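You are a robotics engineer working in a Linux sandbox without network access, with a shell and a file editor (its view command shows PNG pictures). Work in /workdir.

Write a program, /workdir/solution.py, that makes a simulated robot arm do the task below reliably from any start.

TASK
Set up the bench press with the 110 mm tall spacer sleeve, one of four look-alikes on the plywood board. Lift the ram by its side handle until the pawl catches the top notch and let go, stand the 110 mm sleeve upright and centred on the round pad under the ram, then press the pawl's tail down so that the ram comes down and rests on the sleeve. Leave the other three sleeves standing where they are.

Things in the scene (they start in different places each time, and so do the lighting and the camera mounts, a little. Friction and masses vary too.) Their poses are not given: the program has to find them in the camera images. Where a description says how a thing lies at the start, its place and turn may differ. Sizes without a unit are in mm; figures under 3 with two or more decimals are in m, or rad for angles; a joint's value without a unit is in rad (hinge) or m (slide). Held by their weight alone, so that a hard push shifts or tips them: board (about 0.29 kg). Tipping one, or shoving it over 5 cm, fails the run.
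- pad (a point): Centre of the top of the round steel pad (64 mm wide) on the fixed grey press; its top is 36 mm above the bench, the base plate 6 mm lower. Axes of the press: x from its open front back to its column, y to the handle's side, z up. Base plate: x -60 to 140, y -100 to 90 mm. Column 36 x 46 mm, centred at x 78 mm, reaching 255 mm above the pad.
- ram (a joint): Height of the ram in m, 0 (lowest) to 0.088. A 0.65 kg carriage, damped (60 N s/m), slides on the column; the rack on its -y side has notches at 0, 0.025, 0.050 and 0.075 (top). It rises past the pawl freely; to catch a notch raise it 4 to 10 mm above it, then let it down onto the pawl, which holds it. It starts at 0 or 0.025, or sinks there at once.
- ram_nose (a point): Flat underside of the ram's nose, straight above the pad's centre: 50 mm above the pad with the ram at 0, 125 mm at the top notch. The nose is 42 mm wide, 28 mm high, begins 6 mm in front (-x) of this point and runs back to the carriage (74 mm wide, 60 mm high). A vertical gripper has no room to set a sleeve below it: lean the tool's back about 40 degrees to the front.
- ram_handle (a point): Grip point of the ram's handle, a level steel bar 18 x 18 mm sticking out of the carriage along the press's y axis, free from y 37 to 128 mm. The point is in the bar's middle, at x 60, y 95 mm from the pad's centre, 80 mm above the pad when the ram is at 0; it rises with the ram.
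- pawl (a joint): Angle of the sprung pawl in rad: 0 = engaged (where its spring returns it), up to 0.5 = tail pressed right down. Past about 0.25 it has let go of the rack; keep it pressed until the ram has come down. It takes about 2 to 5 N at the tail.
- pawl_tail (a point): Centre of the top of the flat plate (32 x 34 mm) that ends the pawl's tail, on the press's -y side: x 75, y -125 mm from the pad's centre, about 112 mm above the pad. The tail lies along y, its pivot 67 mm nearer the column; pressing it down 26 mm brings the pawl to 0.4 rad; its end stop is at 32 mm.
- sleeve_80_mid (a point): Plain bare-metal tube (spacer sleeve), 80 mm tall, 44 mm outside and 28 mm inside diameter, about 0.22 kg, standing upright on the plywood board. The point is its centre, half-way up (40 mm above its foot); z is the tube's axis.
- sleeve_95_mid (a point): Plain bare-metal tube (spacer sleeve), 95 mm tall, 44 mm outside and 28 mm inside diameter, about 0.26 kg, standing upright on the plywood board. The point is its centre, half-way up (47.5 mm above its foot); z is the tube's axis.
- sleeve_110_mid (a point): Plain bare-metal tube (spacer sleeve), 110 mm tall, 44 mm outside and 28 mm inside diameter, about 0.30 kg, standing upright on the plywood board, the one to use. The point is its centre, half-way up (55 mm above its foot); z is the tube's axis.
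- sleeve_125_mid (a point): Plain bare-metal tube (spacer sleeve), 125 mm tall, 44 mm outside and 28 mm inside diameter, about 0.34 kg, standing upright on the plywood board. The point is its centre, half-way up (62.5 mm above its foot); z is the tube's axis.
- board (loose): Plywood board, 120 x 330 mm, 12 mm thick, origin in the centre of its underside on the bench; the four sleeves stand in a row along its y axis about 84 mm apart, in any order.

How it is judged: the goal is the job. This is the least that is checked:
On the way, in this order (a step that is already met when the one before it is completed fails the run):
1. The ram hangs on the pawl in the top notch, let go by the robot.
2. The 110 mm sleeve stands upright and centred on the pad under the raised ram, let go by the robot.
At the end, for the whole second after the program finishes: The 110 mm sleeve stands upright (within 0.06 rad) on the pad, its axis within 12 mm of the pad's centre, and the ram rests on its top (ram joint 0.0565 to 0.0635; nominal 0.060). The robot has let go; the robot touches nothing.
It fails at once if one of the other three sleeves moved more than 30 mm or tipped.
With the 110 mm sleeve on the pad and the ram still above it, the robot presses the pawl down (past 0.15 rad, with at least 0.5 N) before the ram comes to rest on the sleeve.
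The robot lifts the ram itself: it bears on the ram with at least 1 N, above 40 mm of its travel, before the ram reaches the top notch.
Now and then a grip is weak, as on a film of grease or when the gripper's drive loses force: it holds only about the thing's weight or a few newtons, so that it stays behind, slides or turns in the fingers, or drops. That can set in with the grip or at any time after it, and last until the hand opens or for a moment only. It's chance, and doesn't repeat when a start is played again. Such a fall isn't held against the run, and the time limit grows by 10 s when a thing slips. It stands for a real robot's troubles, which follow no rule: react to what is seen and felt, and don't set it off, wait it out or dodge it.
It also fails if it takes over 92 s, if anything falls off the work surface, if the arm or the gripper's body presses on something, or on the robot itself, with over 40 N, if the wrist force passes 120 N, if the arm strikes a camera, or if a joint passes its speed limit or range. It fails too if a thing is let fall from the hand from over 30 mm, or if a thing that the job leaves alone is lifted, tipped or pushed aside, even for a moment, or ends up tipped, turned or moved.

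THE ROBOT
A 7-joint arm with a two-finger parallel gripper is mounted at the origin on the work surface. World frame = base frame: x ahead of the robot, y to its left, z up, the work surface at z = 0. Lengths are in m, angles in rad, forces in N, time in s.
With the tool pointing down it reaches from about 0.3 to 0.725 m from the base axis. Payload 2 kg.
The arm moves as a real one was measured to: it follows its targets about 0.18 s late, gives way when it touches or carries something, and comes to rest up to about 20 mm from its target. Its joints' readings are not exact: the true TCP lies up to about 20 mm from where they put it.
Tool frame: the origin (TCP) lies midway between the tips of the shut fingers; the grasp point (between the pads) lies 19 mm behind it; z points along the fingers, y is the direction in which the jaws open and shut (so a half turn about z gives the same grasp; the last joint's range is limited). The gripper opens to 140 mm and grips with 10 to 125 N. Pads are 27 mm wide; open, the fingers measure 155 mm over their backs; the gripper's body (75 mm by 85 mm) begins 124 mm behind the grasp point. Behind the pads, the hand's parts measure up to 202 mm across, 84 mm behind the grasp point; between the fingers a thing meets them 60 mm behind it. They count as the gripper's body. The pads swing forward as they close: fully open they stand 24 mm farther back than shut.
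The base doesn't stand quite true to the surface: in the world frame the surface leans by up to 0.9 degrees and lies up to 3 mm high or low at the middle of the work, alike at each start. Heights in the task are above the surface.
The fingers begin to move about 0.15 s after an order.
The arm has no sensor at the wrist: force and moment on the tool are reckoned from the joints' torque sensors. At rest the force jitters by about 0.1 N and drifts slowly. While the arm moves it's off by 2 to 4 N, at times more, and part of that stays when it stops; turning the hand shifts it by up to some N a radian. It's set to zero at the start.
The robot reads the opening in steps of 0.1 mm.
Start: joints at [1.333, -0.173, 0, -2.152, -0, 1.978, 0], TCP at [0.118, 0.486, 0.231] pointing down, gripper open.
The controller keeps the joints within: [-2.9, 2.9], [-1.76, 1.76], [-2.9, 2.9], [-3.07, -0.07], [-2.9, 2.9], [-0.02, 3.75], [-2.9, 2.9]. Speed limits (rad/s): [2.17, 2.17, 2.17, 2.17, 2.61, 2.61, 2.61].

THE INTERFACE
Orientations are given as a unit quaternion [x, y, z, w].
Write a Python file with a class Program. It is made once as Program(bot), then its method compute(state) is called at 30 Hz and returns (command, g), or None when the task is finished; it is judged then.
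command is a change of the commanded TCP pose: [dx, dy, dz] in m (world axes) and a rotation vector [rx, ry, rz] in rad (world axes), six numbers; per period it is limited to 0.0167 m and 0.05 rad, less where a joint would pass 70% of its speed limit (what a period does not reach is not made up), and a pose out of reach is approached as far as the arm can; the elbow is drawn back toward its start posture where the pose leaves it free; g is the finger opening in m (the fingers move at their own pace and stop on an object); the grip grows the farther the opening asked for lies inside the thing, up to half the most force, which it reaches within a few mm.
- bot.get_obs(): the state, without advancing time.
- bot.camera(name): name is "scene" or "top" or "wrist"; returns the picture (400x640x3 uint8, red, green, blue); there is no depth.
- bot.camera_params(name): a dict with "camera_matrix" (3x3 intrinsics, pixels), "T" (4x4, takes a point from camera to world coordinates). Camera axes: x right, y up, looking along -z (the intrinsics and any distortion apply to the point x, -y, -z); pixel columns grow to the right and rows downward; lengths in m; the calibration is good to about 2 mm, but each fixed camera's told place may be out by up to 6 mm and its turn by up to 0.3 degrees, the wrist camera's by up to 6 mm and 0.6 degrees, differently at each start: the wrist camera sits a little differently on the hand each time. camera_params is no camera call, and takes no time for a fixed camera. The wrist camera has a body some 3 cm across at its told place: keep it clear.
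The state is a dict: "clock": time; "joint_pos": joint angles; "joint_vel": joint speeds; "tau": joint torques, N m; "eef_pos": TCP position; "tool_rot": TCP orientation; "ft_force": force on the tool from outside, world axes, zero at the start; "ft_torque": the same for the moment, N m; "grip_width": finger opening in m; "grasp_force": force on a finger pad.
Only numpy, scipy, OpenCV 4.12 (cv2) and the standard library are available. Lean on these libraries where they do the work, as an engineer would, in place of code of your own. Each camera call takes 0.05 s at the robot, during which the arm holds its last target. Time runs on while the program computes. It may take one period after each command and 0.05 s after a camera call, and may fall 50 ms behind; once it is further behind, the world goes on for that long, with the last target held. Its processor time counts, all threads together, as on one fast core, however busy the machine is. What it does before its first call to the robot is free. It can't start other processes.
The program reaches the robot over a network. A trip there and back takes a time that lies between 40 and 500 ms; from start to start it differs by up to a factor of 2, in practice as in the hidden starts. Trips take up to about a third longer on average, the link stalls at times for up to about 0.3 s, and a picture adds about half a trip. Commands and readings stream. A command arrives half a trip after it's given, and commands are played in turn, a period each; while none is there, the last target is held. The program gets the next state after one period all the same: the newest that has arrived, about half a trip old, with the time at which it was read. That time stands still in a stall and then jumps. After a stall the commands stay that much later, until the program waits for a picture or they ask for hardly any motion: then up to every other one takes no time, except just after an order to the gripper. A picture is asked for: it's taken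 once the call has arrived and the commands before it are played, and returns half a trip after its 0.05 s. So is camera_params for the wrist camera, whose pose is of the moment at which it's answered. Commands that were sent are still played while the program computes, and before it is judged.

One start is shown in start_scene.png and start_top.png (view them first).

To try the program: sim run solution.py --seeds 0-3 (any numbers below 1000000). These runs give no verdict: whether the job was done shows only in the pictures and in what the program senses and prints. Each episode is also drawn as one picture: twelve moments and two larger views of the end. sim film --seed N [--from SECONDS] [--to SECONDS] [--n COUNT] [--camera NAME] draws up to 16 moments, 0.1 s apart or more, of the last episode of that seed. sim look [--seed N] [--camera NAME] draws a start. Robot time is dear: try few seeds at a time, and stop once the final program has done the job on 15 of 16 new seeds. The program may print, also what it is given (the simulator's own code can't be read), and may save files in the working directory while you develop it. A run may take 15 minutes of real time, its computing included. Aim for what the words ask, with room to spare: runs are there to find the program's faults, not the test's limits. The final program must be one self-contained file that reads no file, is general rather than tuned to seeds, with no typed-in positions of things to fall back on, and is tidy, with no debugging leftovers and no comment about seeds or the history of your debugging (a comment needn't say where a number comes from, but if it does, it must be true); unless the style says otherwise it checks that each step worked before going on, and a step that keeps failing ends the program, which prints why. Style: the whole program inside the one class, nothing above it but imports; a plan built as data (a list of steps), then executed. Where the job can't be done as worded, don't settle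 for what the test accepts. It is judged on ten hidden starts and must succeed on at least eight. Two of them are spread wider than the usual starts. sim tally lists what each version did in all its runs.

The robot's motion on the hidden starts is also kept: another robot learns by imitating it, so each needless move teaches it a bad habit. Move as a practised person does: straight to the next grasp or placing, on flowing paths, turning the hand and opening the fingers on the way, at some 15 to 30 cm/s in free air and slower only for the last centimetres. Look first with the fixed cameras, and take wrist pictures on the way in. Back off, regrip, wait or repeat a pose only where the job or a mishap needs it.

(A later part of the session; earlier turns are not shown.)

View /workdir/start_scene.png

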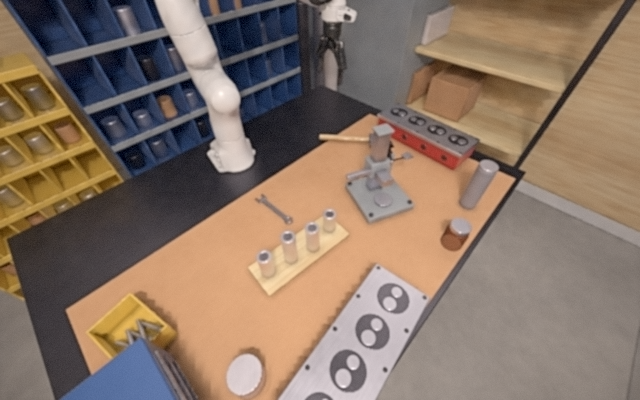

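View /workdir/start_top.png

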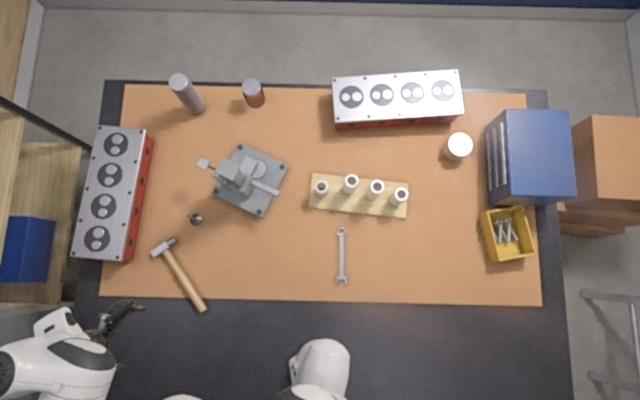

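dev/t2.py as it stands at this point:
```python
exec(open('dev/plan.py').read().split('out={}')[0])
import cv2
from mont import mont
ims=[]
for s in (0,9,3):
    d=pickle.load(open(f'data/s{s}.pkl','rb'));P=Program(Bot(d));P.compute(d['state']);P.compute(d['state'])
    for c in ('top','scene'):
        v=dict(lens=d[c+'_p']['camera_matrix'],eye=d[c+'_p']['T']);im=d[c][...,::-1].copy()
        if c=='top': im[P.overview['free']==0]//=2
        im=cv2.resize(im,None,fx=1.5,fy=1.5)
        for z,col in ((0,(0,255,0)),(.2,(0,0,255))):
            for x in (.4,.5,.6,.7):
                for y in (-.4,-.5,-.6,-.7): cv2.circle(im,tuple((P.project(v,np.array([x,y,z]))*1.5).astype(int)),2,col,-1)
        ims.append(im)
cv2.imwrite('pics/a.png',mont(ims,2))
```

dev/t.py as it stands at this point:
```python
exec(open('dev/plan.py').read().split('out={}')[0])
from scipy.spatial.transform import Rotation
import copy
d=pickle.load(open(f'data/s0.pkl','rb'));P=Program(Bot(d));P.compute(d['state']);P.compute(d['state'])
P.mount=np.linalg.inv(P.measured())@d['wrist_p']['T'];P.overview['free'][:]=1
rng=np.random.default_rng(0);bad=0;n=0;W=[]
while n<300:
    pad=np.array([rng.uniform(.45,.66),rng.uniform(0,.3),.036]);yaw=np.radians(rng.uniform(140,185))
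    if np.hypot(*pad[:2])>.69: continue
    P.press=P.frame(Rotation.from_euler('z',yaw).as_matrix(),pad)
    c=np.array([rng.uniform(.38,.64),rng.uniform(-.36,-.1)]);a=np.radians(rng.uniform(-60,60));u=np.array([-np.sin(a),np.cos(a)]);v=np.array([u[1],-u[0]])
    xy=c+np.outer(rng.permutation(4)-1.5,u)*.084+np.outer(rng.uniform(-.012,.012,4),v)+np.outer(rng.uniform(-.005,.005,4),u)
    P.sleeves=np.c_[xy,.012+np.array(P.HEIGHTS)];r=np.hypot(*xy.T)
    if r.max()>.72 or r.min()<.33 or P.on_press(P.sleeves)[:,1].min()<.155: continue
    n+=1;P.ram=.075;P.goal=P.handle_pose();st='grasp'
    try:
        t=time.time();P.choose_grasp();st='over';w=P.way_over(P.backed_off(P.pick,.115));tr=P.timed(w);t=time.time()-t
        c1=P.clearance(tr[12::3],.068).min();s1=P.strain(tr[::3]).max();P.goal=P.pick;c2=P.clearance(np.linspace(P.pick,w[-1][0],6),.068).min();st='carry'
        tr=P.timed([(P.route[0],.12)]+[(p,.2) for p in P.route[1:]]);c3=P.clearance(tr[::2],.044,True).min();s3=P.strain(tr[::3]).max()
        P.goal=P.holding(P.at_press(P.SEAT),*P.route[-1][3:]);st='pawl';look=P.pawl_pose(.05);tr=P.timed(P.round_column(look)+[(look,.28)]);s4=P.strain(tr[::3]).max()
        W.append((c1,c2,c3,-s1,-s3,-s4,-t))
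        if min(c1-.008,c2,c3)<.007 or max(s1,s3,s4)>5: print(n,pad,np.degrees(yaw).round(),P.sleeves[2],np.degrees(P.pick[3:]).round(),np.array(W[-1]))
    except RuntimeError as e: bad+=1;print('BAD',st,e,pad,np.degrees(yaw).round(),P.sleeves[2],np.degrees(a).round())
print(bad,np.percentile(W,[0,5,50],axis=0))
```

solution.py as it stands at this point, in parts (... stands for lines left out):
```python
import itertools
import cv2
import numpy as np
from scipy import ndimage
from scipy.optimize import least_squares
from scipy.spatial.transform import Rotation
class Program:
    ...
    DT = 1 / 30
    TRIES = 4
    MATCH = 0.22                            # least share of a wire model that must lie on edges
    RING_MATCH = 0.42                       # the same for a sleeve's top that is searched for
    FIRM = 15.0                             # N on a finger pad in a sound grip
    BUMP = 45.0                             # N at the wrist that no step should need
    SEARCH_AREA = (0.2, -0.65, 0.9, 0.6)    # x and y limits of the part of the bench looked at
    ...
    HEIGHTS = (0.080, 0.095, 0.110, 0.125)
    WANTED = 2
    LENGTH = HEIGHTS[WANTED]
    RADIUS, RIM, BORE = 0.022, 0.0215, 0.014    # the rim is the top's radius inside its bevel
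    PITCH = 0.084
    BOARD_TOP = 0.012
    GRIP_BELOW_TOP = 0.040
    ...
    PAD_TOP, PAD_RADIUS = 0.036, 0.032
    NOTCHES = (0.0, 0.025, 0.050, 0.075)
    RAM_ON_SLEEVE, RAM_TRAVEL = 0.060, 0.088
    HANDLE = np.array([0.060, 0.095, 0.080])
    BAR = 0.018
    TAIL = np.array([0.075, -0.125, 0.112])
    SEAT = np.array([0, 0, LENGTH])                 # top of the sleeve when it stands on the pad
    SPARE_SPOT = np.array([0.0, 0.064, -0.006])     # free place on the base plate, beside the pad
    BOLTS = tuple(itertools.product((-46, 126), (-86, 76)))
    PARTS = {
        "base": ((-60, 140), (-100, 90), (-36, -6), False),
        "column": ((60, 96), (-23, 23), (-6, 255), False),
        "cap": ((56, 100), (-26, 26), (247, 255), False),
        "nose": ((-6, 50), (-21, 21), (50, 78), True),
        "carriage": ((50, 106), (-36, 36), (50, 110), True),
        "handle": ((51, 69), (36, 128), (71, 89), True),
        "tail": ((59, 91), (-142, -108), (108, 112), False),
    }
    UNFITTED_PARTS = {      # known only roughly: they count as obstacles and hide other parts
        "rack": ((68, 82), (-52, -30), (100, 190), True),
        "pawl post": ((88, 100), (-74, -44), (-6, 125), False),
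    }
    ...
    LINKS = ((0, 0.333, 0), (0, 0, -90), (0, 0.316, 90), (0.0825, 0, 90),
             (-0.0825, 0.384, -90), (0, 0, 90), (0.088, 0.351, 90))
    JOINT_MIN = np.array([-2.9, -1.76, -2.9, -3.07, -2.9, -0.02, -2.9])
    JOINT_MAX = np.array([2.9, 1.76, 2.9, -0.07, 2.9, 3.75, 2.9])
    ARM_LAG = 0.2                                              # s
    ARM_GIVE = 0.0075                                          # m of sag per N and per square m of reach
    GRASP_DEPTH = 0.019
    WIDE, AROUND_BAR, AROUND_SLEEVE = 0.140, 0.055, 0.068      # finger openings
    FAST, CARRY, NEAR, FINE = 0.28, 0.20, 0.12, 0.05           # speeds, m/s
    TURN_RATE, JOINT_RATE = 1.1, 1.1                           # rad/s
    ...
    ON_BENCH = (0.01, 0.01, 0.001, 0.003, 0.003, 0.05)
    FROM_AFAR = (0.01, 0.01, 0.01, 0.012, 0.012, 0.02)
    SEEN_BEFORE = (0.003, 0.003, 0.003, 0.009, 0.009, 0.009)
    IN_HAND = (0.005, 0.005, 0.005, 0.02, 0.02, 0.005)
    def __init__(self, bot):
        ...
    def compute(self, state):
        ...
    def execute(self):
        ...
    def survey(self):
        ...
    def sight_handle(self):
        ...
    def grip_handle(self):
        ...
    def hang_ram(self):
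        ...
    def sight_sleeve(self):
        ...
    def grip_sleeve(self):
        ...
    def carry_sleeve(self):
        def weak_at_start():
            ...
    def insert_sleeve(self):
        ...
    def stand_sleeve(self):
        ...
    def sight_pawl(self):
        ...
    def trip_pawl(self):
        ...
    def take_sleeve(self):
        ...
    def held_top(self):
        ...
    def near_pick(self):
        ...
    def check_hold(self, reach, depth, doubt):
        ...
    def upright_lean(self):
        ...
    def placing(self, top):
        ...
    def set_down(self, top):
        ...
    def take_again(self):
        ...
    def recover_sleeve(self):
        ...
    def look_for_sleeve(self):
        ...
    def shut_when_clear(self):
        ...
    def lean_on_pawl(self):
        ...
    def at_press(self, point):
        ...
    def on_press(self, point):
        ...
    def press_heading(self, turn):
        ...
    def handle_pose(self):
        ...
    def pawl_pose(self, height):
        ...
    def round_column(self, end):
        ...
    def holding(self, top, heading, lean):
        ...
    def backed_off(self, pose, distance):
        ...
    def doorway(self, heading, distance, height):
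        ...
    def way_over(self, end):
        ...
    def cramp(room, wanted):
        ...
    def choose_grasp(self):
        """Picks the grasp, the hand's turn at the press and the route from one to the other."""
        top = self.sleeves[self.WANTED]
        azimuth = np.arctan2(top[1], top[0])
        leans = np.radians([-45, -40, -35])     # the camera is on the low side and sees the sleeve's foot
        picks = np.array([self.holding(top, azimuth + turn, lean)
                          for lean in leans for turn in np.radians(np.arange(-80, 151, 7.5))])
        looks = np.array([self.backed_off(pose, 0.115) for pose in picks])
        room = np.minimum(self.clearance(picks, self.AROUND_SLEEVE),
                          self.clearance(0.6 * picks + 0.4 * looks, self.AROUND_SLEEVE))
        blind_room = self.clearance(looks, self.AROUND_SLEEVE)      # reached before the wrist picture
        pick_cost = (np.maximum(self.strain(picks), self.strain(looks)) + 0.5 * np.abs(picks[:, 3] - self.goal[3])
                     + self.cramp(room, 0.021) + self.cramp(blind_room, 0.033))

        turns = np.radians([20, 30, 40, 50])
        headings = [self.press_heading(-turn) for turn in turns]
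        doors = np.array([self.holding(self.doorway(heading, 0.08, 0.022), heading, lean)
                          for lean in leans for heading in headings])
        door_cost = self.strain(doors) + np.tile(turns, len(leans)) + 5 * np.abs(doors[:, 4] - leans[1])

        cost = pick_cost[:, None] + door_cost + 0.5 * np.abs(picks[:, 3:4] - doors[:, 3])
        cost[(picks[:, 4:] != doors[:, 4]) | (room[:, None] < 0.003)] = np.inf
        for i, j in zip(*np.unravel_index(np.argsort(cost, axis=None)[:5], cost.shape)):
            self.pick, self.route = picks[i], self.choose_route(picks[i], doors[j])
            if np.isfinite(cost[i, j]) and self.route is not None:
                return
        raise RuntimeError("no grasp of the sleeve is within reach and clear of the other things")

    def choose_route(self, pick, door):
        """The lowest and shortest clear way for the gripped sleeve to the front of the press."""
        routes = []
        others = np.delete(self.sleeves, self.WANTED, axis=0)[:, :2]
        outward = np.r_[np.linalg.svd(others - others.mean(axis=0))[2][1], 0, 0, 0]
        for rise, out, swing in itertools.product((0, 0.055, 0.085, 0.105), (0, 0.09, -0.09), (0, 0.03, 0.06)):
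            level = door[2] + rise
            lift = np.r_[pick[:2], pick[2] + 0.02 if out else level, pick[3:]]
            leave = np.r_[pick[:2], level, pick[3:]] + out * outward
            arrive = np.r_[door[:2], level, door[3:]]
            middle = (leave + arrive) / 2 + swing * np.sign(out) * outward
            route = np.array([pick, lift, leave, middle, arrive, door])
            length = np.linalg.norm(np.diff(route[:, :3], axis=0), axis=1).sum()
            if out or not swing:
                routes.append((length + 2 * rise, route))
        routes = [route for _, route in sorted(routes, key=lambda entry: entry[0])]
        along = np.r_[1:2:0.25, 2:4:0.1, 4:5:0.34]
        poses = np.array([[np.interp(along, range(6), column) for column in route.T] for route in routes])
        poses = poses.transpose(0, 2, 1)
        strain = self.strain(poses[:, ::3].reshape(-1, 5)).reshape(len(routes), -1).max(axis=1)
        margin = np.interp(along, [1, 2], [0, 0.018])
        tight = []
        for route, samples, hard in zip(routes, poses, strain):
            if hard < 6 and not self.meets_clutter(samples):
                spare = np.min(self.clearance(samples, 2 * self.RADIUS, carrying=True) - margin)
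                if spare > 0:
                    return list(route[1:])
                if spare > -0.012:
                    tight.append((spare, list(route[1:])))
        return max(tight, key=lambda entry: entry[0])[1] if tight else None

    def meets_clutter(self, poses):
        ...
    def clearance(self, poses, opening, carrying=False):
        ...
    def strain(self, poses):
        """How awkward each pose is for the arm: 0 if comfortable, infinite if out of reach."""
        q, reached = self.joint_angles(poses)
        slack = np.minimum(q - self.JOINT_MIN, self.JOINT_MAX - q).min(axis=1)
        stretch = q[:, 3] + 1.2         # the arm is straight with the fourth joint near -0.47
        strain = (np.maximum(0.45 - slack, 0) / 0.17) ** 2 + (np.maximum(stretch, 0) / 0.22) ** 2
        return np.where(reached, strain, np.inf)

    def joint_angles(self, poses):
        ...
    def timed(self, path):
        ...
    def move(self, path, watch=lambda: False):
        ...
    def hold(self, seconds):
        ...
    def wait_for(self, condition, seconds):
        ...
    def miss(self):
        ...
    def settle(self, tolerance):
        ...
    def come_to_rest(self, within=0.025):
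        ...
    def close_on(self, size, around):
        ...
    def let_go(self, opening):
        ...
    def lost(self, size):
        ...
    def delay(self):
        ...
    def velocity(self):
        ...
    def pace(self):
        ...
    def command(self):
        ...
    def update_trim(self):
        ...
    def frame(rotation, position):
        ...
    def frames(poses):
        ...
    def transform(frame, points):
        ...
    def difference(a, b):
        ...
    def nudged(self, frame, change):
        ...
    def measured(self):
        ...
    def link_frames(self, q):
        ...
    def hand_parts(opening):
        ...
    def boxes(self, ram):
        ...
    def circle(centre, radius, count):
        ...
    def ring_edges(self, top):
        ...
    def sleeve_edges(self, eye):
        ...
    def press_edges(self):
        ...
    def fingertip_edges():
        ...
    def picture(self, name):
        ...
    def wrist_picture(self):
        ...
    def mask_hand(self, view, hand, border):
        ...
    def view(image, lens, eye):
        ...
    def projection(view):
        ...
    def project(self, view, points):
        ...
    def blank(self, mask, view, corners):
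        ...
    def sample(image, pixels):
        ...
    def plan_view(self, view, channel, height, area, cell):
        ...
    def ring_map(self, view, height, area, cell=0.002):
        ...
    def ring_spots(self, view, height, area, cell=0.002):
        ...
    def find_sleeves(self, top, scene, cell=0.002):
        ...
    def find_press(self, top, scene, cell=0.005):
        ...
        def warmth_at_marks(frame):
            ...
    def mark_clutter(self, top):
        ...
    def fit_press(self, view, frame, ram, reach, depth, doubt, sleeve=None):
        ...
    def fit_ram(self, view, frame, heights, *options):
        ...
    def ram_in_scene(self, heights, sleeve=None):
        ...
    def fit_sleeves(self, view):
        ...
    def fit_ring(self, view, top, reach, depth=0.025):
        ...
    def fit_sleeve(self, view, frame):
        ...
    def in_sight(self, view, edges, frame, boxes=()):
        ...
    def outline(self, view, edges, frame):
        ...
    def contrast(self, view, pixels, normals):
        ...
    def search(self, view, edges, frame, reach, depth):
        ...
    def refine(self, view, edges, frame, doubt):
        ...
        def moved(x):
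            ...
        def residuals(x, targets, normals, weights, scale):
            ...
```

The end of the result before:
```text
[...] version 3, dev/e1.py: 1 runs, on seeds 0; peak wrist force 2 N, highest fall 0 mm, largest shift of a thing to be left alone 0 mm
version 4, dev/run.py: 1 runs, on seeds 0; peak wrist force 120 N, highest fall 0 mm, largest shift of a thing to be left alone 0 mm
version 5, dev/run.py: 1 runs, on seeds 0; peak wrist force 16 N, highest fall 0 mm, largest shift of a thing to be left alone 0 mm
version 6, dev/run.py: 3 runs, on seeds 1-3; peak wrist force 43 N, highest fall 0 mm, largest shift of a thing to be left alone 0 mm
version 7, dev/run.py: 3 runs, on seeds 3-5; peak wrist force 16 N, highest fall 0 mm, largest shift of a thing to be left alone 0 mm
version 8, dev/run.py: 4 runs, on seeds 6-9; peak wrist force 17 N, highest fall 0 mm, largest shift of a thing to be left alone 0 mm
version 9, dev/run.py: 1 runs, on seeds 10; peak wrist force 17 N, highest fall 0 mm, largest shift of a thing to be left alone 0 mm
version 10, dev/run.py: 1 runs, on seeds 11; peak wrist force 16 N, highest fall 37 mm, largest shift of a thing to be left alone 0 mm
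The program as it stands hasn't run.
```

```bash
cd /workdir && sed -n 805,845p solution.py; python3 - <<'E'
s=open('solution.py').read()
s=s.replace("""        turns = np.radians([20, 30, 40, 50])
""","""        turns = np.radians([20, 30, 40, 50, 60])
""")
s=s.replace("""        door_cost = self.strain(doors) + np.tile(turns, len(leans)) + 5 * np.abs(doors[:, 4] - leans[1])
""","""        seats = np.array([self.holding(self.at_press(self.SEAT), *door[3:]) for door in doors])
        door_cost = (self.strain(doors) + self.cramp(self.clearance(seats, self.AROUND_SLEEVE), 0.012)
                     + np.tile(turns, len(leans)) + 5 * np.abs(doors[:, 4] - leans[1]))
""")
s=s.replace("""        for i, j in zip(*np.unravel_index(np.argsort(cost, axis=None)[:5], cost.shape)):
            self.pick, self.route = picks[i], self.choose_route(picks[i], doors[j])
            if np.isfinite(cost[i, j]) and self.route is not None:
                return
""","""        pairs = np.argwhere(np.isfinite(cost))
        pairs = pairs[np.argsort(cost[tuple(pairs.T)])[:60]]
        between = np.linspace(picks[pairs[:, 0]], doors[pairs[:, 1]], 6)[1:-1]
        on_the_way = self.strain(between.reshape(-1, 5)).reshape(between.shape[:2]).max(axis=0)
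        for i, j in pairs[np.argsort(cost[tuple(pairs.T)] + on_the_way)[:8]]:
            self.pick, self.route = picks[i], self.choose_route(picks[i], doors[j])
            if self.route is not None:
                return
""")
s=s.replace("""        poses = poses.transpose(0, 2, 1)
        strain = self.strain(poses[:, ::3].reshape(-1, 5)).reshape(len(routes), -1).max(axis=1)
        margin = np.interp(along, [1, 2], [0, 0.018])
        tight = []
        for route, samples, hard in zip(routes, poses, strain):
            if hard < 6 and not self.meets_clutter(samples):
                spare = np.min(self.clearance(samples, 2 * self.RADIUS, carrying=True) - margin)
                if spare > 0:
                    return list(route[1:])
                if spare > -0.012:
                    tight.append((spare, list(route[1:])))
""","""        margin = np.interp(along, [1, 2], [0, 0.018])
        tight = []
        for route, samples in zip(routes, poses.transpose(0, 2, 1)):
            if self.meets_clutter(samples):
                continue
            spare = np.min(self.clearance(samples, 2 * self.RADIUS, carrying=True) - margin)
            if spare > -0.012 and self.strain(np.vstack([samples, route])).max() < 7:
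                if spare > 0:
                    return list(route[1:])
                tight.append((spare, list(route[1:])))
""")
open('solution.py','w').write(s)
E
time python3 dev/t.py
```

```text
        return np.array(rows)

    # ------------------------------------------------------------------ pictures

    def picture(self, name):
        asked = self.bot.get_obs()["clock"]
        image = self.bot.camera(name).astype(np.float32)
        self.state = self.bot.get_obs()
        self.trips.append((self.state["clock"] - asked - 0.05) / 1.5)
        self.sent += self.sent[-1:] * 30
        if name != "wrist":
            params = self.bot.camera_params(name)
            return self.view(image, params["camera_matrix"], params["T"])
        if self.mount is None:
            params = self.bot.camera_params(name)
            self.state = self.bot.get_obs()
            self.lens, self.mount = params["camera_matrix"], np.linalg.inv(self.measured()) @ params["T"]
        return self.view(image, self.lens, self.mount)

    def wrist_picture(self):
        """Picture from the resting hand, with the fingers masked out."""
        self.trimming = False
        yield from self.come_to_rest()
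        self.trimming = True
        before = self.measured()
        view = self.picture("wrist")
        if not self.mount_fitted and self.state["grip_width"] > self.WIDE - 0.001:
            tips = self.fingertip_edges()
            shift = self.search(view, tips, np.eye(4), 0.01, 0)
            shift, match = self.refine(view, tips, shift, (0.004,) * 3 + (0.005,) * 3)
            self.mount_fitted = match > 0.3
            if self.mount_fitted:
                view["eye"] = self.mount = np.linalg.inv(shift) @ self.mount
        self.mask_hand(view, np.eye(4), 5)
        # The picture is taken about two thirds of the way between these two readings.
        back = self.difference(before, self.measured()) / 3
        view["hand"] = self.nudged(self.measured(), back)
        view["eye"] = view["hand"] @ self.mount
        return view

    def mask_hand(self, view, hand, border):
BAD pawl the way leads out of the arm's reach [0.651 0.215 0.036] 184.0 [ 0.502 -0.071  0.122] 40.0
BAD carry the way leads out of the arm's reach [0.519 0.257 0.036] 140.0 [ 0.511 -0.16   0.122] 15.0
34 [0.473 0.231 0.036] 141.0 [ 0.49  -0.013  0.122] [-52. -35.] [ 0.024  0.024  0.028 -0.691   -inf -0.    -0.12 ]
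41 [0.478 0.092 0.036] 157.0 [ 0.547 -0.151  0.122] [-50. -35.] [ 0.024  0.024  0.024 -0.77    -inf -0.    -0.109]
48 [0.535 0.152 0.036] 184.0 [ 0.39  -0.073  0.122] [112. -35.] [ 0.021  0.007  0.005 -1.115 -1.589 -0.    -0.137]
52 [0.644 0.23  0.036] 157.0 [ 0.496 -0.114  0.122] [ 50. -40.] [ 0.023  0.019  0.014 -0.    -0.    -7.137 -0.066]
62 [0.589 0.255 0.036] 159.0 [ 0.568 -0.052  0.122] [-70. -35.] [ 0.024  0.013  0.018 -0.      -inf -0.003 -0.066]
65 [0.485 0.25  0.036] 155.0 [ 0.593 -0.265  0.122] [-67. -40.] [ 0.023  0.02   0.028 -0.374   -inf -0.    -0.063]
68 [0.582 0.005 0.036] 157.0 [ 0.483 -0.371  0.122] [-50. -40.] [ 0.024  0.02   0.017 -1.83    -inf -0.    -0.079]
74 [0.523 0.079 0.036] 154.0 [ 0.402 -0.19   0.122] [ 82. -35.] [ 0.021  0.01   0.005 -0.012 -0.145 -0.    -0.069]
BAD carry the way leads out of the arm's reach [0.617 0.135 0.036] 141.0 [ 0.537 -0.238  0.122] -28.0
142 [0.491 0.229 0.036] 164.0 [ 0.612 -0.044  0.122] [-39. -40.] [ 0.023  0.021  0.028 -0.475   -inf -0.    -0.081]
149 [0.488 0.171 0.036] 141.0 [ 0.413 -0.054  0.122] [ 85. -35.] [ 0.021  0.01   0.006 -0.15  -0.    -0.    -0.063]
161 [0.6   0.042 0.036] 173.0 [ 0.301 -0.153  0.122] [ 58. -40.] [ 0.022  0.016  0.006 -0.012 -0.297 -0.    -0.114]
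BAD carry the way leads out of the arm's reach [0.476 0.104 0.036] 145.0 [ 0.481 -0.242  0.122] -50.0
189 [0.496 0.275 0.036] 149.0 [ 0.522 -0.198  0.122] [ 64. -35.] [ 0.021  0.01   0.007 -0.    -0.    -0.    -0.062]
207 [0.606 0.265 0.036] 140.0 [ 0.363 -0.08   0.122] [ 73. -40.] [ 0.024  0.022  0.022 -0.192 -0.082 -5.204 -0.06 ]
225 [0.615 0.226 0.036] 141.0 [ 0.532 -0.282  0.122] [-40. -40.] [ 0.023  0.017  0.024 -2.302   -inf -1.882 -0.091]
228 [0.57  0.156 0.036] 167.0 [ 0.411 -0.284  0.122] [-85. -40.] [ 0.025  0.022  0.019 -1.517   -inf -0.    -0.088]
240 [0.465 0.184 0.036] 172.0 [ 0.526 -0.166  0.122] [-60. -40.] [ 0.024  0.029  0.028 -1.379   -inf -0.    -0.083]
242 [0.533 0.001 0.036] 181.0 [ 0.314 -0.204  0.122] [ 44. -45.] [ 0.022  0.018  0.007 -0.006 -0.336 -0.52  -0.266]
251 [0.494 0.248 0.036] 148.0 [ 0.539 -0.196  0.122] [-62. -40.] [ 0.023  0.02   0.023 -0.626   -inf -0.    -0.083]
257 [0.619 0.035 0.036] 185.0 [ 0.453 -0.215  0.122] [ 82. -35.] [ 0.022  0.029  0.02  -0.    -6.113 -3.255 -0.072]
BAD pawl the way leads out of the arm's reach [0.647 0.232 0.036] 184.0 [ 0.571 -0.173  0.122] 12.0
280 [0.513 0.176 0.036] 151.0 [ 0.43  -0.072  0.122] [ 76. -35.] [ 0.021  0.01   0.007 -0.    -0.016 -0.    -0.06 ]
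5 [[ 0.018  0.007  0.005 -2.302    nan -7.137 -0.266]
 [ 0.021  0.01   0.008 -0.76  -2.038 -1.992 -0.11 ]
 [ 0.023  0.019  0.019  0.    -0.021  0.    -0.064]]
numpy/lib/_function_base_impl.py:4671: RuntimeWarning: invalid value encountered in subtract
  diff_b_a = subtract(b, a)

real	0m30.581s
user	0m30.378s
sys	0m0.148s
```

```bash
cd /workdir && cat > dev/t2.py <<'E'
src=open('dev/t.py').read()
src=src.replace("W.append(","""
        if n in (34,65,228): print(n);print(np.c_[TR[::6],P.joint_angles(TR[::6])[0],P.strain(TR[::6])])
        W.append(""").replace("c3=P.clearance","TR=tr;c3=P.clearance").replace("n<300","n<230").replace("if min(c1","if 0 and min(c1")
src=src.replace("        \n        if n in","        if n in")
exec(src)
E
python3 dev/t2.py 2>&1 | head -120
```

```text
BAD pawl the way leads out of the arm's reach [0.651 0.215 0.036] 184.0 [ 0.502 -0.071  0.122] 40.0
BAD carry the way leads out of the arm's reach [0.519 0.257 0.036] 140.0 [ 0.511 -0.16   0.122] 15.0
34
[[ 0.496 -0.022  0.066 -0.9   -0.611  0.18  -0.075  0.    -2.637 -1.155  2.556  2.077  0.01 ]
 [ 0.497 -0.022  0.073 -0.9   -0.611  0.182 -0.093  0.    -2.639 -1.134  2.548  2.053  0.012]
 [ 0.51  -0.027  0.089 -0.9   -0.611  0.171 -0.104  0.    -2.606 -1.081  2.535  1.978  0.   ]
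 [ 0.545 -0.038  0.101 -0.9   -0.611  0.133 -0.048  0.    -2.512 -1.047  2.536  1.9    0.   ]
 [ 0.576 -0.046  0.11  -0.863 -0.611  0.097 -0.003  0.    -2.44  -1.033  2.563  1.816  0.   ]
 [ 0.584 -0.037  0.112 -0.682 -0.611  0.042 -0.03   0.    -2.485 -1.114  2.705  1.701  0.   ]
 [ 0.586 -0.025  0.112 -0.473 -0.611 -0.032 -0.051  0.    -2.533 -1.211  2.876  1.569  0.   ]
 [ 0.587 -0.019  0.112 -0.37  -0.611 -0.072 -0.051  0.    -2.547 -1.251  2.963  1.493  0.   ]
 [ 0.587 -0.016  0.112 -0.327 -0.611 -0.088 -0.05   0.    -2.55  -1.263  2.999  1.457  0.   ]
 [ 0.588 -0.014  0.112 -0.285 -0.611 -0.105 -0.047  0.    -2.554 -1.272  3.034  1.419  0.   ]
 [ 0.588 -0.011  0.112 -0.243 -0.611 -0.121 -0.043  0.    -2.556 -1.277  3.068  1.376  0.   ]
 [ 0.589 -0.009  0.112 -0.201 -0.611 -0.136 -0.039  0.    -2.559 -1.274  3.103  1.327  0.   ]
 [ 0.589 -0.006  0.112 -0.159 -0.611 -0.151 -0.034  0.    -2.563 -1.26   3.136  1.267  0.   ]
 [ 0.59  -0.004  0.112 -0.117 -0.611 -0.164 -0.03   0.    -2.57  -1.228  3.17   1.19   0.   ]
 [ 0.59  -0.001  0.112 -0.075 -0.611 -0.173 -0.027  0.    -2.584 -1.156  3.203  1.076  0.   ]
 [ 0.59   0.001  0.112 -0.034 -0.611 -0.158 -0.037  0.    -2.633 -0.881  3.235  0.776    inf]
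 [ 0.591  0.003  0.112  0.008 -0.611  0.01  -0.047  0.    -2.711  0.011  3.274 -0.01   0.284]
 [ 0.591  0.006  0.112  0.05  -0.611  0.176 -0.031  0.    -2.618  0.953  3.23  -0.848  0.   ]
 [ 0.592  0.009  0.112  0.104 -0.611  0.179 -0.023  0.    -2.572  1.185  3.188 -1.123  0.   ]
 [ 0.593  0.018  0.112  0.261 -0.611  0.127 -0.031  0.    -2.541  1.263  3.061 -1.373  0.   ]
 [ 0.595  0.031  0.112  0.476 -0.611  0.044 -0.027  0.    -2.506  1.202  2.882 -1.551  0.   ]
 [ 0.591  0.046  0.112  0.693 -0.611 -0.024 -0.012  0.    -2.465  1.11   2.708 -1.69   0.   ]
 [ 0.577  0.065  0.112  0.912 -0.611 -0.071  0.005  0.    -2.423  1.016  2.545 -1.816  0.   ]
 [ 0.562  0.083  0.112  1.132 -0.611 -0.099  0.04   0.    -2.361  0.92   2.394 -1.93   0.   ]
 [ 0.548  0.102  0.112  1.352 -0.611 -0.105  0.089  0.    -2.282  0.827  2.256 -2.035  0.   ]
 [ 0.534  0.121  0.112  1.572 -0.611 -0.092  0.145  0.    -2.192  0.738  2.129 -2.134  0.   ]
 [ 0.519  0.139  0.112  1.788 -0.611 -0.061  0.205  0.    -2.096  0.657  2.014 -2.227  0.   ]
 [ 0.508  0.154  0.112  1.965 -0.611 -0.025  0.255  0.    -2.016  0.593  1.928 -2.301  0.   ]
 [ 0.501  0.163  0.112  2.071 -0.611  0.     0.284  0.    -1.968  0.556  1.878 -2.345  0.   ]
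 [ 0.498  0.166  0.112  2.108 -0.611  0.01   0.295  0.    -1.951  0.544  1.862 -2.36   0.   ]]
34 [0.473 0.231 0.036] 141.0 [ 0.49  -0.013  0.122] [-52. -35.] [ 0.024  0.024  0.028 -0.691   -inf -0.    -0.12 ]
41 [0.478 0.092 0.036] 157.0 [ 0.547 -0.151  0.122] [-50. -35.] [ 0.024  0.024  0.024 -0.77    -inf -0.    -0.105]
52 [0.644 0.23  0.036] 157.0 [ 0.496 -0.114  0.122] [ 50. -40.] [ 0.023  0.019  0.014 -0.    -0.    -7.137 -0.06 ]
62 [0.589 0.255 0.036] 159.0 [ 0.568 -0.052  0.122] [-70. -35.] [ 0.024  0.013  0.018 -0.      -inf -0.003 -0.065]
65
[[ 0.598 -0.276  0.067 -1.161 -0.698 -0.276  0.274  0.    -2.215 -1.293  2.598  2.001  0.   ]
 [ 0.598 -0.276  0.074 -1.161 -0.698 -0.275  0.26   0.    -2.218 -1.276  2.594  1.982  0.   ]
 [ 0.598 -0.276  0.095 -1.16  -0.698 -0.271  0.214  0.    -2.228 -1.219  2.581  1.918  0.   ]
 [ 0.597 -0.266  0.112 -1.09  -0.698 -0.279  0.153  0.    -2.275 -1.227  2.624  1.858  0.   ]
 [ 0.592 -0.239  0.113 -0.886 -0.698 -0.321  0.083  0.    -2.372 -1.382  2.783  1.822  0.   ]
 [ 0.588 -0.21   0.113 -0.673 -0.698 -0.377  0.042  0.    -2.427 -1.59   2.953  1.82   0.   ]
 [ 0.585 -0.195  0.113 -0.558 -0.698 -0.406  0.034  0.    -2.432 -1.737  3.043  1.854  0.   ]
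 [ 0.585 -0.19   0.113 -0.522 -0.698 -0.415  0.033  0.    -2.428 -1.793  3.071  1.875  0.   ]
 [ 0.584 -0.186  0.113 -0.488 -0.698 -0.422  0.034  0.    -2.422 -1.851  3.097  1.902  0.   ]
 [ 0.583 -0.181  0.113 -0.454 -0.698 -0.427  0.036  0.    -2.413 -1.918  3.123  1.939  0.   ]
 [ 0.583 -0.177  0.113 -0.42  -0.698 -0.43   0.04   0.    -2.401 -1.997  3.149  1.989  0.   ]
 [ 0.582 -0.172  0.113 -0.386 -0.698 -0.43   0.044  0.    -2.384 -2.09   3.174  2.056  0.   ]
 [ 0.581 -0.168  0.113 -0.352 -0.698 -0.138  0.026  0.    -2.703  0.47   3.447 -0.287  0.75 ]
 [ 0.58  -0.163  0.113 -0.318 -0.698 -0.183  0.014  0.    -2.725  0.293  3.446 -0.177  0.734]
 [ 0.58  -0.158  0.113 -0.284 -0.698 -0.231  0.006  0.    -2.74   0.114  3.446 -0.068  0.733]
 [ 0.579 -0.154  0.113 -0.25  -0.698 -0.28   0.001  0.    -2.747 -0.064  3.447  0.038  0.747]
 [ 0.578 -0.149  0.113 -0.216 -0.698 -0.329 -0.     0.    -2.747 -0.24   3.45   0.143  0.777]
 [ 0.578 -0.145  0.113 -0.182 -0.698 -0.375  0.002  0.    -2.739 -0.411  3.454  0.245  0.825]
 [ 0.577 -0.14   0.113 -0.148 -0.698 -0.096  0.014  0.    -2.409  2.161  3.181 -2.122    inf]
 [ 0.576 -0.136  0.113 -0.114 -0.698 -0.095  0.003  0.    -2.434  2.094  3.156 -2.079  0.   ]
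 [ 0.575 -0.131  0.113 -0.08  -0.698 -0.095 -0.01   0.    -2.458  2.017  3.131 -2.028  0.   ]
 [ 0.575 -0.127  0.113 -0.046 -0.698 -0.097 -0.022  0.    -2.479  1.951  3.106 -1.99   0.   ]
 [ 0.574 -0.122  0.113 -0.011 -0.698 -0.102 -0.033  0.    -2.498  1.891  3.08  -1.961  0.   ]
 [ 0.572 -0.108  0.113  0.095 -0.698 -0.122 -0.06   0.    -2.54   1.743  3.001 -1.912  0.   ]
 [ 0.567 -0.08   0.113  0.306 -0.698 -0.175 -0.089  0.    -2.576  1.523  2.84  -1.901  0.   ]
 [ 0.563 -0.05   0.113  0.526 -0.698 -0.227 -0.085  0.    -2.565  1.345  2.674 -1.941  0.   ]
 [ 0.558 -0.021  0.113  0.746 -0.698 -0.261 -0.053  0.    -2.515  1.196  2.518 -2.     0.   ]
 [ 0.553  0.009  0.113  0.966 -0.698 -0.273  0.001  0.    -2.438  1.067  2.374 -2.065  0.   ]
 [ 0.549  0.038  0.113  1.186 -0.698 -0.263  0.07   0.    -2.339  0.952  2.242 -2.129  0.   ]
 [ 0.544  0.068  0.113  1.406 -0.698 -0.232  0.148  0.    -2.223  0.849  2.118 -2.191  0.   ]
 [ 0.539  0.097  0.113  1.626 -0.698 -0.184  0.234  0.    -2.093  0.756  1.999 -2.252  0.   ]
 [ 0.535  0.126  0.113  1.846 -0.698 -0.123  0.325  0.    -1.95   0.672  1.882 -2.311  0.   ]
 [ 0.53   0.155  0.113  2.059 -0.698 -0.054  0.418  0.    -1.799  0.596  1.768 -2.37   0.   ]
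 [ 0.527  0.177  0.113  2.227 -0.698  0.005  0.496  0.    -1.67   0.54   1.678 -2.417  0.   ]
 [ 0.525  0.19   0.113  2.322 -0.698  0.041  0.543  0.    -1.591  0.51   1.625 -2.445  0.   ]
 [ 0.524  0.194  0.113  2.351 -0.698  0.052  0.557  0.    -1.567  0.501  1.609 -2.453  0.   ]]
65 [0.485 0.25  0.036] 155.0 [ 0.593 -0.265  0.122] [-67. -40.] [ 0.023  0.02   0.028 -0.374   -inf -0.    -0.07 ]
68 [0.582 0.005 0.036] 157.0 [ 0.483 -0.371  0.122] [-50. -40.] [ 0.024  0.02   0.017 -1.83    -inf -0.    -0.078]
BAD carry the way leads out of the arm's reach [0.617 0.135 0.036] 141.0 [ 0.537 -0.238  0.122] -28.0
142 [0.491 0.229 0.036] 164.0 [ 0.612 -0.044  0.122] [-39. -40.] [ 0.023  0.021  0.028 -0.475   -inf -0.    -0.079]
BAD carry the way leads out of the arm's reach [0.476 0.104 0.036] 145.0 [ 0.481 -0.242  0.122] -50.0
207 [0.606 0.265 0.036] 140.0 [ 0.363 -0.08   0.122] [ 73. -40.] [ 0.024  0.022  0.022 -0.192 -0.082 -5.204 -0.064]
225 [0.615 0.226 0.036] 141.0 [ 0.532 -0.282  0.122] [-40. -40.] [ 0.023  0.017  0.024 -2.302   -inf -1.882 -0.083]
228
[[ 0.412 -0.297  0.067 -1.478 -0.698 -0.351 -0.033  0.    -2.612 -1.278  2.49   2.224  0.   ]
 [ 0.413 -0.297  0.074 -1.478 -0.698 -0.349 -0.05   0.    -2.614 -1.258  2.485  2.201  0.   ]
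 [ 0.427 -0.295  0.09  -1.478 -0.698 -0.325 -0.061  0.    -2.58  -1.19   2.457  2.139  0.   ]
 [ 0.463 -0.29   0.102 -1.478 -0.698 -0.28  -0.004  0.    -2.476 -1.118  2.413  2.091  0.   ]
 [ 0.496 -0.282  0.111 -1.441 -0.698 -0.247  0.038  0.    -2.4   -1.086  2.4    2.044  0.   ]
 [ 0.511 -0.263  0.113 -1.26  -0.698 -0.257 -0.011  0.    -2.466 -1.188  2.518  1.986  0.   ]
 [ 0.52  -0.24   0.113 -1.04  -0.698 -0.299 -0.065  0.    -2.542 -1.346  2.68   1.932  0.   ]
 [ 0.528 -0.221  0.113 -0.861 -0.698 -0.348 -0.089  0.    -2.575 -1.499  2.82   1.903  0.   ]
 [ 0.532 -0.211  0.113 -0.772 -0.698 -0.374 -0.092  0.    -2.579 -1.588  2.89   1.9    0.   ]
 [ 0.535 -0.204  0.113 -0.697 -0.698 -0.397 -0.089  0.    -2.575 -1.673  2.949  1.908  0.   ]
 [ 0.538 -0.196  0.113 -0.622 -0.698 -0.418 -0.082  0.    -2.563 -1.772  3.008  1.931  0.   ]
 [ 0.542 -0.188  0.113 -0.547 -0.698 -0.435 -0.07   0.    -2.541 -1.89   3.066  1.977  0.   ]
 [ 0.545 -0.18   0.113 -0.472 -0.698 -0.445 -0.053  0.    -2.505 -2.043  3.122  2.063  0.   ]
 [ 0.548 -0.172  0.113 -0.397 -0.698 -0.444 -0.036  0.    -2.459 -2.212  3.178  2.176    inf]
 [ 0.551 -0.164  0.113 -0.321 -0.698 -0.22  -0.052  0.    -2.817  0.206  3.467 -0.117  1.344]
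 [ 0.555 -0.156  0.113 -0.247 -0.698 -0.333 -0.051  0.    -2.816 -0.174  3.466  0.099  1.325]
 [ 0.558 -0.149  0.113 -0.178 -0.698 -0.431 -0.034  0.    -2.784 -0.516  3.473  0.297  1.033]
 [ 0.56  -0.142  0.113 -0.111 -0.698 -0.117 -0.037  0.    -2.483  2.077  3.137 -2.082  0.   ]
 [ 0.563 -0.135  0.113 -0.043 -0.698 -0.124 -0.05   0.    -2.514  1.925  3.086 -1.987  0.   ]
 [ 0.566 -0.128  0.113  0.025 -0.698 -0.138 -0.058  0.    -2.534  1.807  3.034 -1.934  0.   ]
 [ 0.569 -0.121  0.113  0.093 -0.698 -0.156 -0.062  0.    -2.544  1.71   2.981 -1.904  0.   ]
 [ 0.572 -0.113  0.113  0.16  -0.698 -0.176 -0.063  0.    -2.547  1.627  2.927 -1.89   0.   ]
 [ 0.575 -0.106  0.113  0.228 -0.698 -0.197 -0.059  0.    -2.543  1.553  2.873 -1.886  0.   ]
 [ 0.578 -0.099  0.113  0.296 -0.698 -0.217 -0.052  0.    -2.534  1.486  2.819 -1.888  0.   ]
 [ 0.581 -0.09   0.113  0.385 -0.698 -0.243 -0.04   0.    -2.517  1.406  2.749 -1.9    0.   ]
 [ 0.583 -0.071  0.113  0.572 -0.698 -0.291 -0.006  0.    -2.468  1.26   2.603 -1.943  0.   ]
 [ 0.586 -0.049  0.113  0.792 -0.698 -0.329  0.055  0.    -2.378  1.112  2.44  -2.004  0.   ]
 [ 0.588 -0.027  0.113  1.012 -0.698 -0.342  0.135  0.    -2.26   0.982  2.286 -2.068  0.   ]
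 [ 0.59  -0.004  0.113  1.232 -0.698 -0.334  0.228  0.    -2.118  0.868  2.139 -2.13   0.   ]
 [ 0.593  0.018  0.113  1.452 -0.698 -0.308  0.33   0.    -1.957  0.766  1.996 -2.192  0.   ]
 [ 0.595  0.04   0.113  1.67  -0.698 -0.267  0.44   0.    -1.778  0.675  1.853 -2.254  0.   ]
 [ 0.598  0.061  0.113  1.883 -0.698 -0.216  0.557  0.    -1.581  0.595  1.71  -2.315  0.   ]
 [ 0.599  0.079  0.113  2.061 -0.698 -0.167  0.665  0.    -1.395  0.534  1.585 -2.368  0.   ]
 [ 0.601  0.091  0.113  2.171 -0.698 -0.134  0.74   0.    -1.266  0.498  1.502 -2.401  0.   ]
 [ 0.601  0.095  0.113  2.212 -0.698 -0.122  0.769  0.    -1.213  0.486  1.47  -2.414  0.   ]
 [ 0.601  0.095  0.113  2.216 -0.698 -0.121  0.772  0.    -1.208  0.484  1.467 -2.415  0.   ]]
numpy/lib/_function_base_impl.py:4671: RuntimeWarning: invalid value encountered in subtract
  diff_b_a = subtract(b, a)
```

```bash
cd /workdir && python3 - <<'E'
s=open('solution.py').read()
a=s.index("        pairs = np.argwhere(np.isfinite(cost))");b=s.index('        raise RuntimeError("no grasp of')
s=s[:a]+"""        doors, cost = doors[cost.argmin(axis=1)], cost.min(axis=1)
        between = np.linspace(picks, doors, 7)[1:-1]
        cost += self.strain(between.reshape(-1, 5)).reshape(between.shape[:2]).max(axis=0)
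        for best in np.argsort(cost)[:min(8, np.isfinite(cost).sum())]:
            self.pick, self.route = picks[best], self.choose_route(picks[best], doors[best])
            if self.route is not None:
                return
"""+s[b:]
s=s.replace("""        strain = (np.maximum(0.45 - slack, 0) / 0.17) ** 2 + (np.maximum(stretch, 0) / 0.22) ** 2
        return np.where(reached, strain, np.inf)""","""        flat_wrist = q[:, 5] - 2.75     # the fifth and last joints spin as the sixth passes pi
        excess = np.maximum([(0.45 - slack) / 0.17, stretch / 0.22, flat_wrist / 0.1], 0)
        return np.where(reached, (excess ** 2).sum(axis=0), np.inf)""")
open('solution.py','w').write(s)
E
time python3 dev/t.py; python3 dev/plan.py | head -24
```

```text
BAD pawl the way leads out of the arm's reach [0.651 0.215 0.036] 184.0 [ 0.502 -0.071  0.122] 40.0
36 [0.649 0.094 0.036] 174.0 [ 0.487 -0.14   0.122] [ 31. -35.] [ 0.021  0.008  0.003 -0.075 -0.5   -1.374 -0.082]
48 [0.535 0.152 0.036] 184.0 [ 0.39  -0.073  0.122] [112. -35.] [ 0.021  0.007  0.005 -1.115 -1.589 -0.02  -0.139]
52 [0.644 0.23  0.036] 157.0 [ 0.496 -0.114  0.122] [ 50. -40.] [ 0.023  0.019  0.014 -0.    -0.    -7.137 -0.067]
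74 [0.523 0.079 0.036] 154.0 [ 0.402 -0.19   0.122] [ 82. -35.] [ 0.021  0.01   0.005 -0.012 -0.145 -0.    -0.075]
80 [0.626 0.223 0.036] 146.0 [ 0.518 -0.201  0.122] [ 71. -35.] [ 0.021  0.01   0.005 -0.    -0.    -3.373 -0.068]
82 [0.516 0.024 0.036] 165.0 [ 0.584 -0.26   0.122] [ 39. -35.] [ 0.021  0.01   0.004 -0.    -0.088 -0.012 -0.064]
95 [0.563 0.141 0.036] 153.0 [ 0.53  -0.135  0.122] [101. -35.] [ 0.021  0.01   0.007 -0.    -0.029 -0.002 -0.074]
149 [0.488 0.171 0.036] 141.0 [ 0.413 -0.054  0.122] [ 85. -35.] [ 0.021  0.01   0.006 -0.15  -0.    -0.    -0.067]
161 [0.6   0.042 0.036] 173.0 [ 0.301 -0.153  0.122] [ 58. -40.] [ 0.022  0.016  0.006 -0.012 -0.297 -0.    -0.115]
174 [0.639 0.168 0.036] 162.0 [ 0.38  -0.131  0.122] [104. -35.] [ 0.021  0.009  0.003 -1.061 -1.531 -0.107 -0.067]
189 [0.496 0.275 0.036] 149.0 [ 0.522 -0.198  0.122] [ 64. -35.] [ 0.021  0.01   0.007 -0.    -0.    -0.    -0.07 ]
207 [0.606 0.265 0.036] 140.0 [ 0.363 -0.08   0.122] [ 73. -40.] [ 0.024  0.022  0.022 -0.192 -0.082 -5.204 -0.067]
242 [0.533 0.001 0.036] 181.0 [ 0.314 -0.204  0.122] [ 44. -45.] [ 0.022  0.018  0.007 -0.006 -0.336 -0.52  -0.261]
257 [0.619 0.035 0.036] 185.0 [ 0.453 -0.215  0.122] [ 82. -35.] [ 0.022  0.029  0.02  -0.    -6.113 -3.255 -0.08 ]
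BAD pawl the way leads out of the arm's reach [0.647 0.232 0.036] 184.0 [ 0.571 -0.173  0.122] 12.0
280 [0.513 0.176 0.036] 151.0 [ 0.43  -0.072  0.122] [ 76. -35.] [ 0.021  0.01   0.007 -0.    -0.016 -0.    -0.068]
2 [[ 0.02   0.007  0.003 -1.804 -6.113 -7.137 -0.261]
 [ 0.021  0.01   0.008 -0.405 -0.651 -1.989 -0.099]
 [ 0.023  0.018  0.018 -0.    -0.01  -0.    -0.069]]
0 0.025 None 0.27 0.06 r 0.52 [ 93. -40.] room [0.021] strain [0. 0. 0. 0. 0. 0.] [0. 0.] 119.0 rise 0.000 out 0.090
1 0.025 None 0.26 0.06 r 0.64 [ 75. -40.] room [0.022] strain [0.  0.  0.7 0.  0.  0. ] [0. 0.] 121.0 rise 0.000 out 0.090
2 0.0 None 0.28 0.06 r 0.54 [100. -40.] room [0.021] strain [0. 0. 0. 0. 0. 0.] [0. 0.] 120.0 rise 0.000 out 0.090
3 0.025 None 0.26 0.06 r 0.54 [ 15. -40.] room [0.017] strain [0. 0. 0. 0. 0. 0.] [0. 0.] 123.0 rise 0.000 out 0.090
4 0.025 None 0.26 0.07 r 0.60 [ 68. -40.] room [0.021] strain [0. 0. 0. 0. 0. 0.] [0. 0.] 119.0 rise 0.000 out 0.090
5 0.025 None 0.28 0.06 r 0.49 [ 61. -40.] room [0.022] strain [0.  0.  0.1 0.  0.  0. ] [0. 0.] 129.0 rise 0.000 out 0.090
6 0.0 None 0.25 0.06 r 0.67 [ 68. -40.] room [0.034] strain [0.  0.  0.7 0.  0.  0. ] [0. 0.] 117.0 rise 0.000 out 0.090
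7 0.025 None 0.30 0.06 r 0.56 [ 64. -40.] room [0.03] strain [0. 0. 0. 0. 0. 0.] [0. 0.] 110.0 rise 0.000 out 0.090
8 0.025 None 0.27 0.06 r 0.69 [ 74. -40.] room [0.021] strain [0.  0.  0.9 0.  0.  0. ] [0. 0.] 134.0 rise 0.000 out 0.090
9 0.025 None 0.24 0.08 r 0.66 [ 56. -40.] room [0.027] strain [0. 0. 0. 0. 0. 0.] [0. 0.] 123.0 rise 0.055 out 0.090
10 0.0 None 0.26 0.06 r 0.50 [ 25. -40.] room [0.019] strain [0. 0. 0. 0. 0. 0.] [0. 0.] 115.0 rise 0.000 out 0.090
11 0.0 None 0.25 0.07 r 0.54 [ 80. -40.] room [0.022] strain [0. 0. 0. 0. 0. 0.] [0. 0.] 127.0 rise 0.000 out 0.090
12 0.025 None 0.27 0.06 r 0.55 [ 87. -40.] room [0.021] strain [0. 0. 0. 0. 0. 0.] [0. 0.] 121.0 rise 0.000 out 0.090
13 0.0 None 0.24 0.06 r 0.55 [ 65. -40.] room [0.037] strain [0. 0. 0. 0. 0. 0.] [0. 0.] 114.0 rise 0.000 out 0.090
14 0.0 None 0.29 0.06 r 0.56 [113. -35.] room [0.01] strain [0. 0. 0. 0. 0. 0.] [0. 0.] 141.0 rise 0.000 out 0.000
15 0.0 None 0.28 0.08 r 0.67 [ 76. -35.] room [0.01] strain [0. 0. 0. 0. 0. 0.] [0. 0.] 114.0 rise 0.055 out 0.000
16 0.025 None 0.27 0.06 r 0.53 [ 24. -40.] room [0.017] strain [0. 0. 0. 0. 0. 0.] [0. 0.] 106.0 rise 0.000 out 0.090
17 0.0 None 0.27 0.06 r 0.50 [ 83. -40.] room [0.02] strain [0. 0. 0. 0. 0. 0.] [0. 0.] 117.0 rise 0.000 out 0.090
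18 0.0 None 0.26 0.07 r 0.65 [ 80. -35.] room [0.01] strain [0. 0. 0. 0. 0. 0.] [0. 0.] 130.0 rise 0.000 out 0.090
19 0.025 None 0.26 0.10 r 0.67 [ 67. -40.] room [0.02] strain [0.  0.  0.  0.  0.2 0.1] [0. 0.] 121.0 rise 0.105 out 0.000
20 0.025 None 0.27 0.07 r 0.63 [ 85. -40.] room [0.022] strain [0.  0.  0.  0.3 0.  0. ] [0. 0.] 127.0 rise 0.000 out 0.090
21 0.025 None 0.27 0.06 r 0.66 [ 65. -40.] room [0.02] strain [0. 0. 0. 0. 0. 0.] [0. 0.] 129.0 rise 0.000 out 0.090
22 0.0 None 0.26 0.06 r 0.54 [ 75. -40.] room [0.046] strain [0. 0. 0. 0. 0. 0.] [0. 0.] 121.0 rise 0.000 out 0.090
23 0.025 None 0.30 0.06 r 0.60 [ 84. -40.] room [0.021] strain [0.  0.  0.  0.  0.1 0.1] [0. 0.] 135.0 rise 0.000 out 0.000

real	0m31.093s
user	0m31.086s
sys	0m0.119s
```

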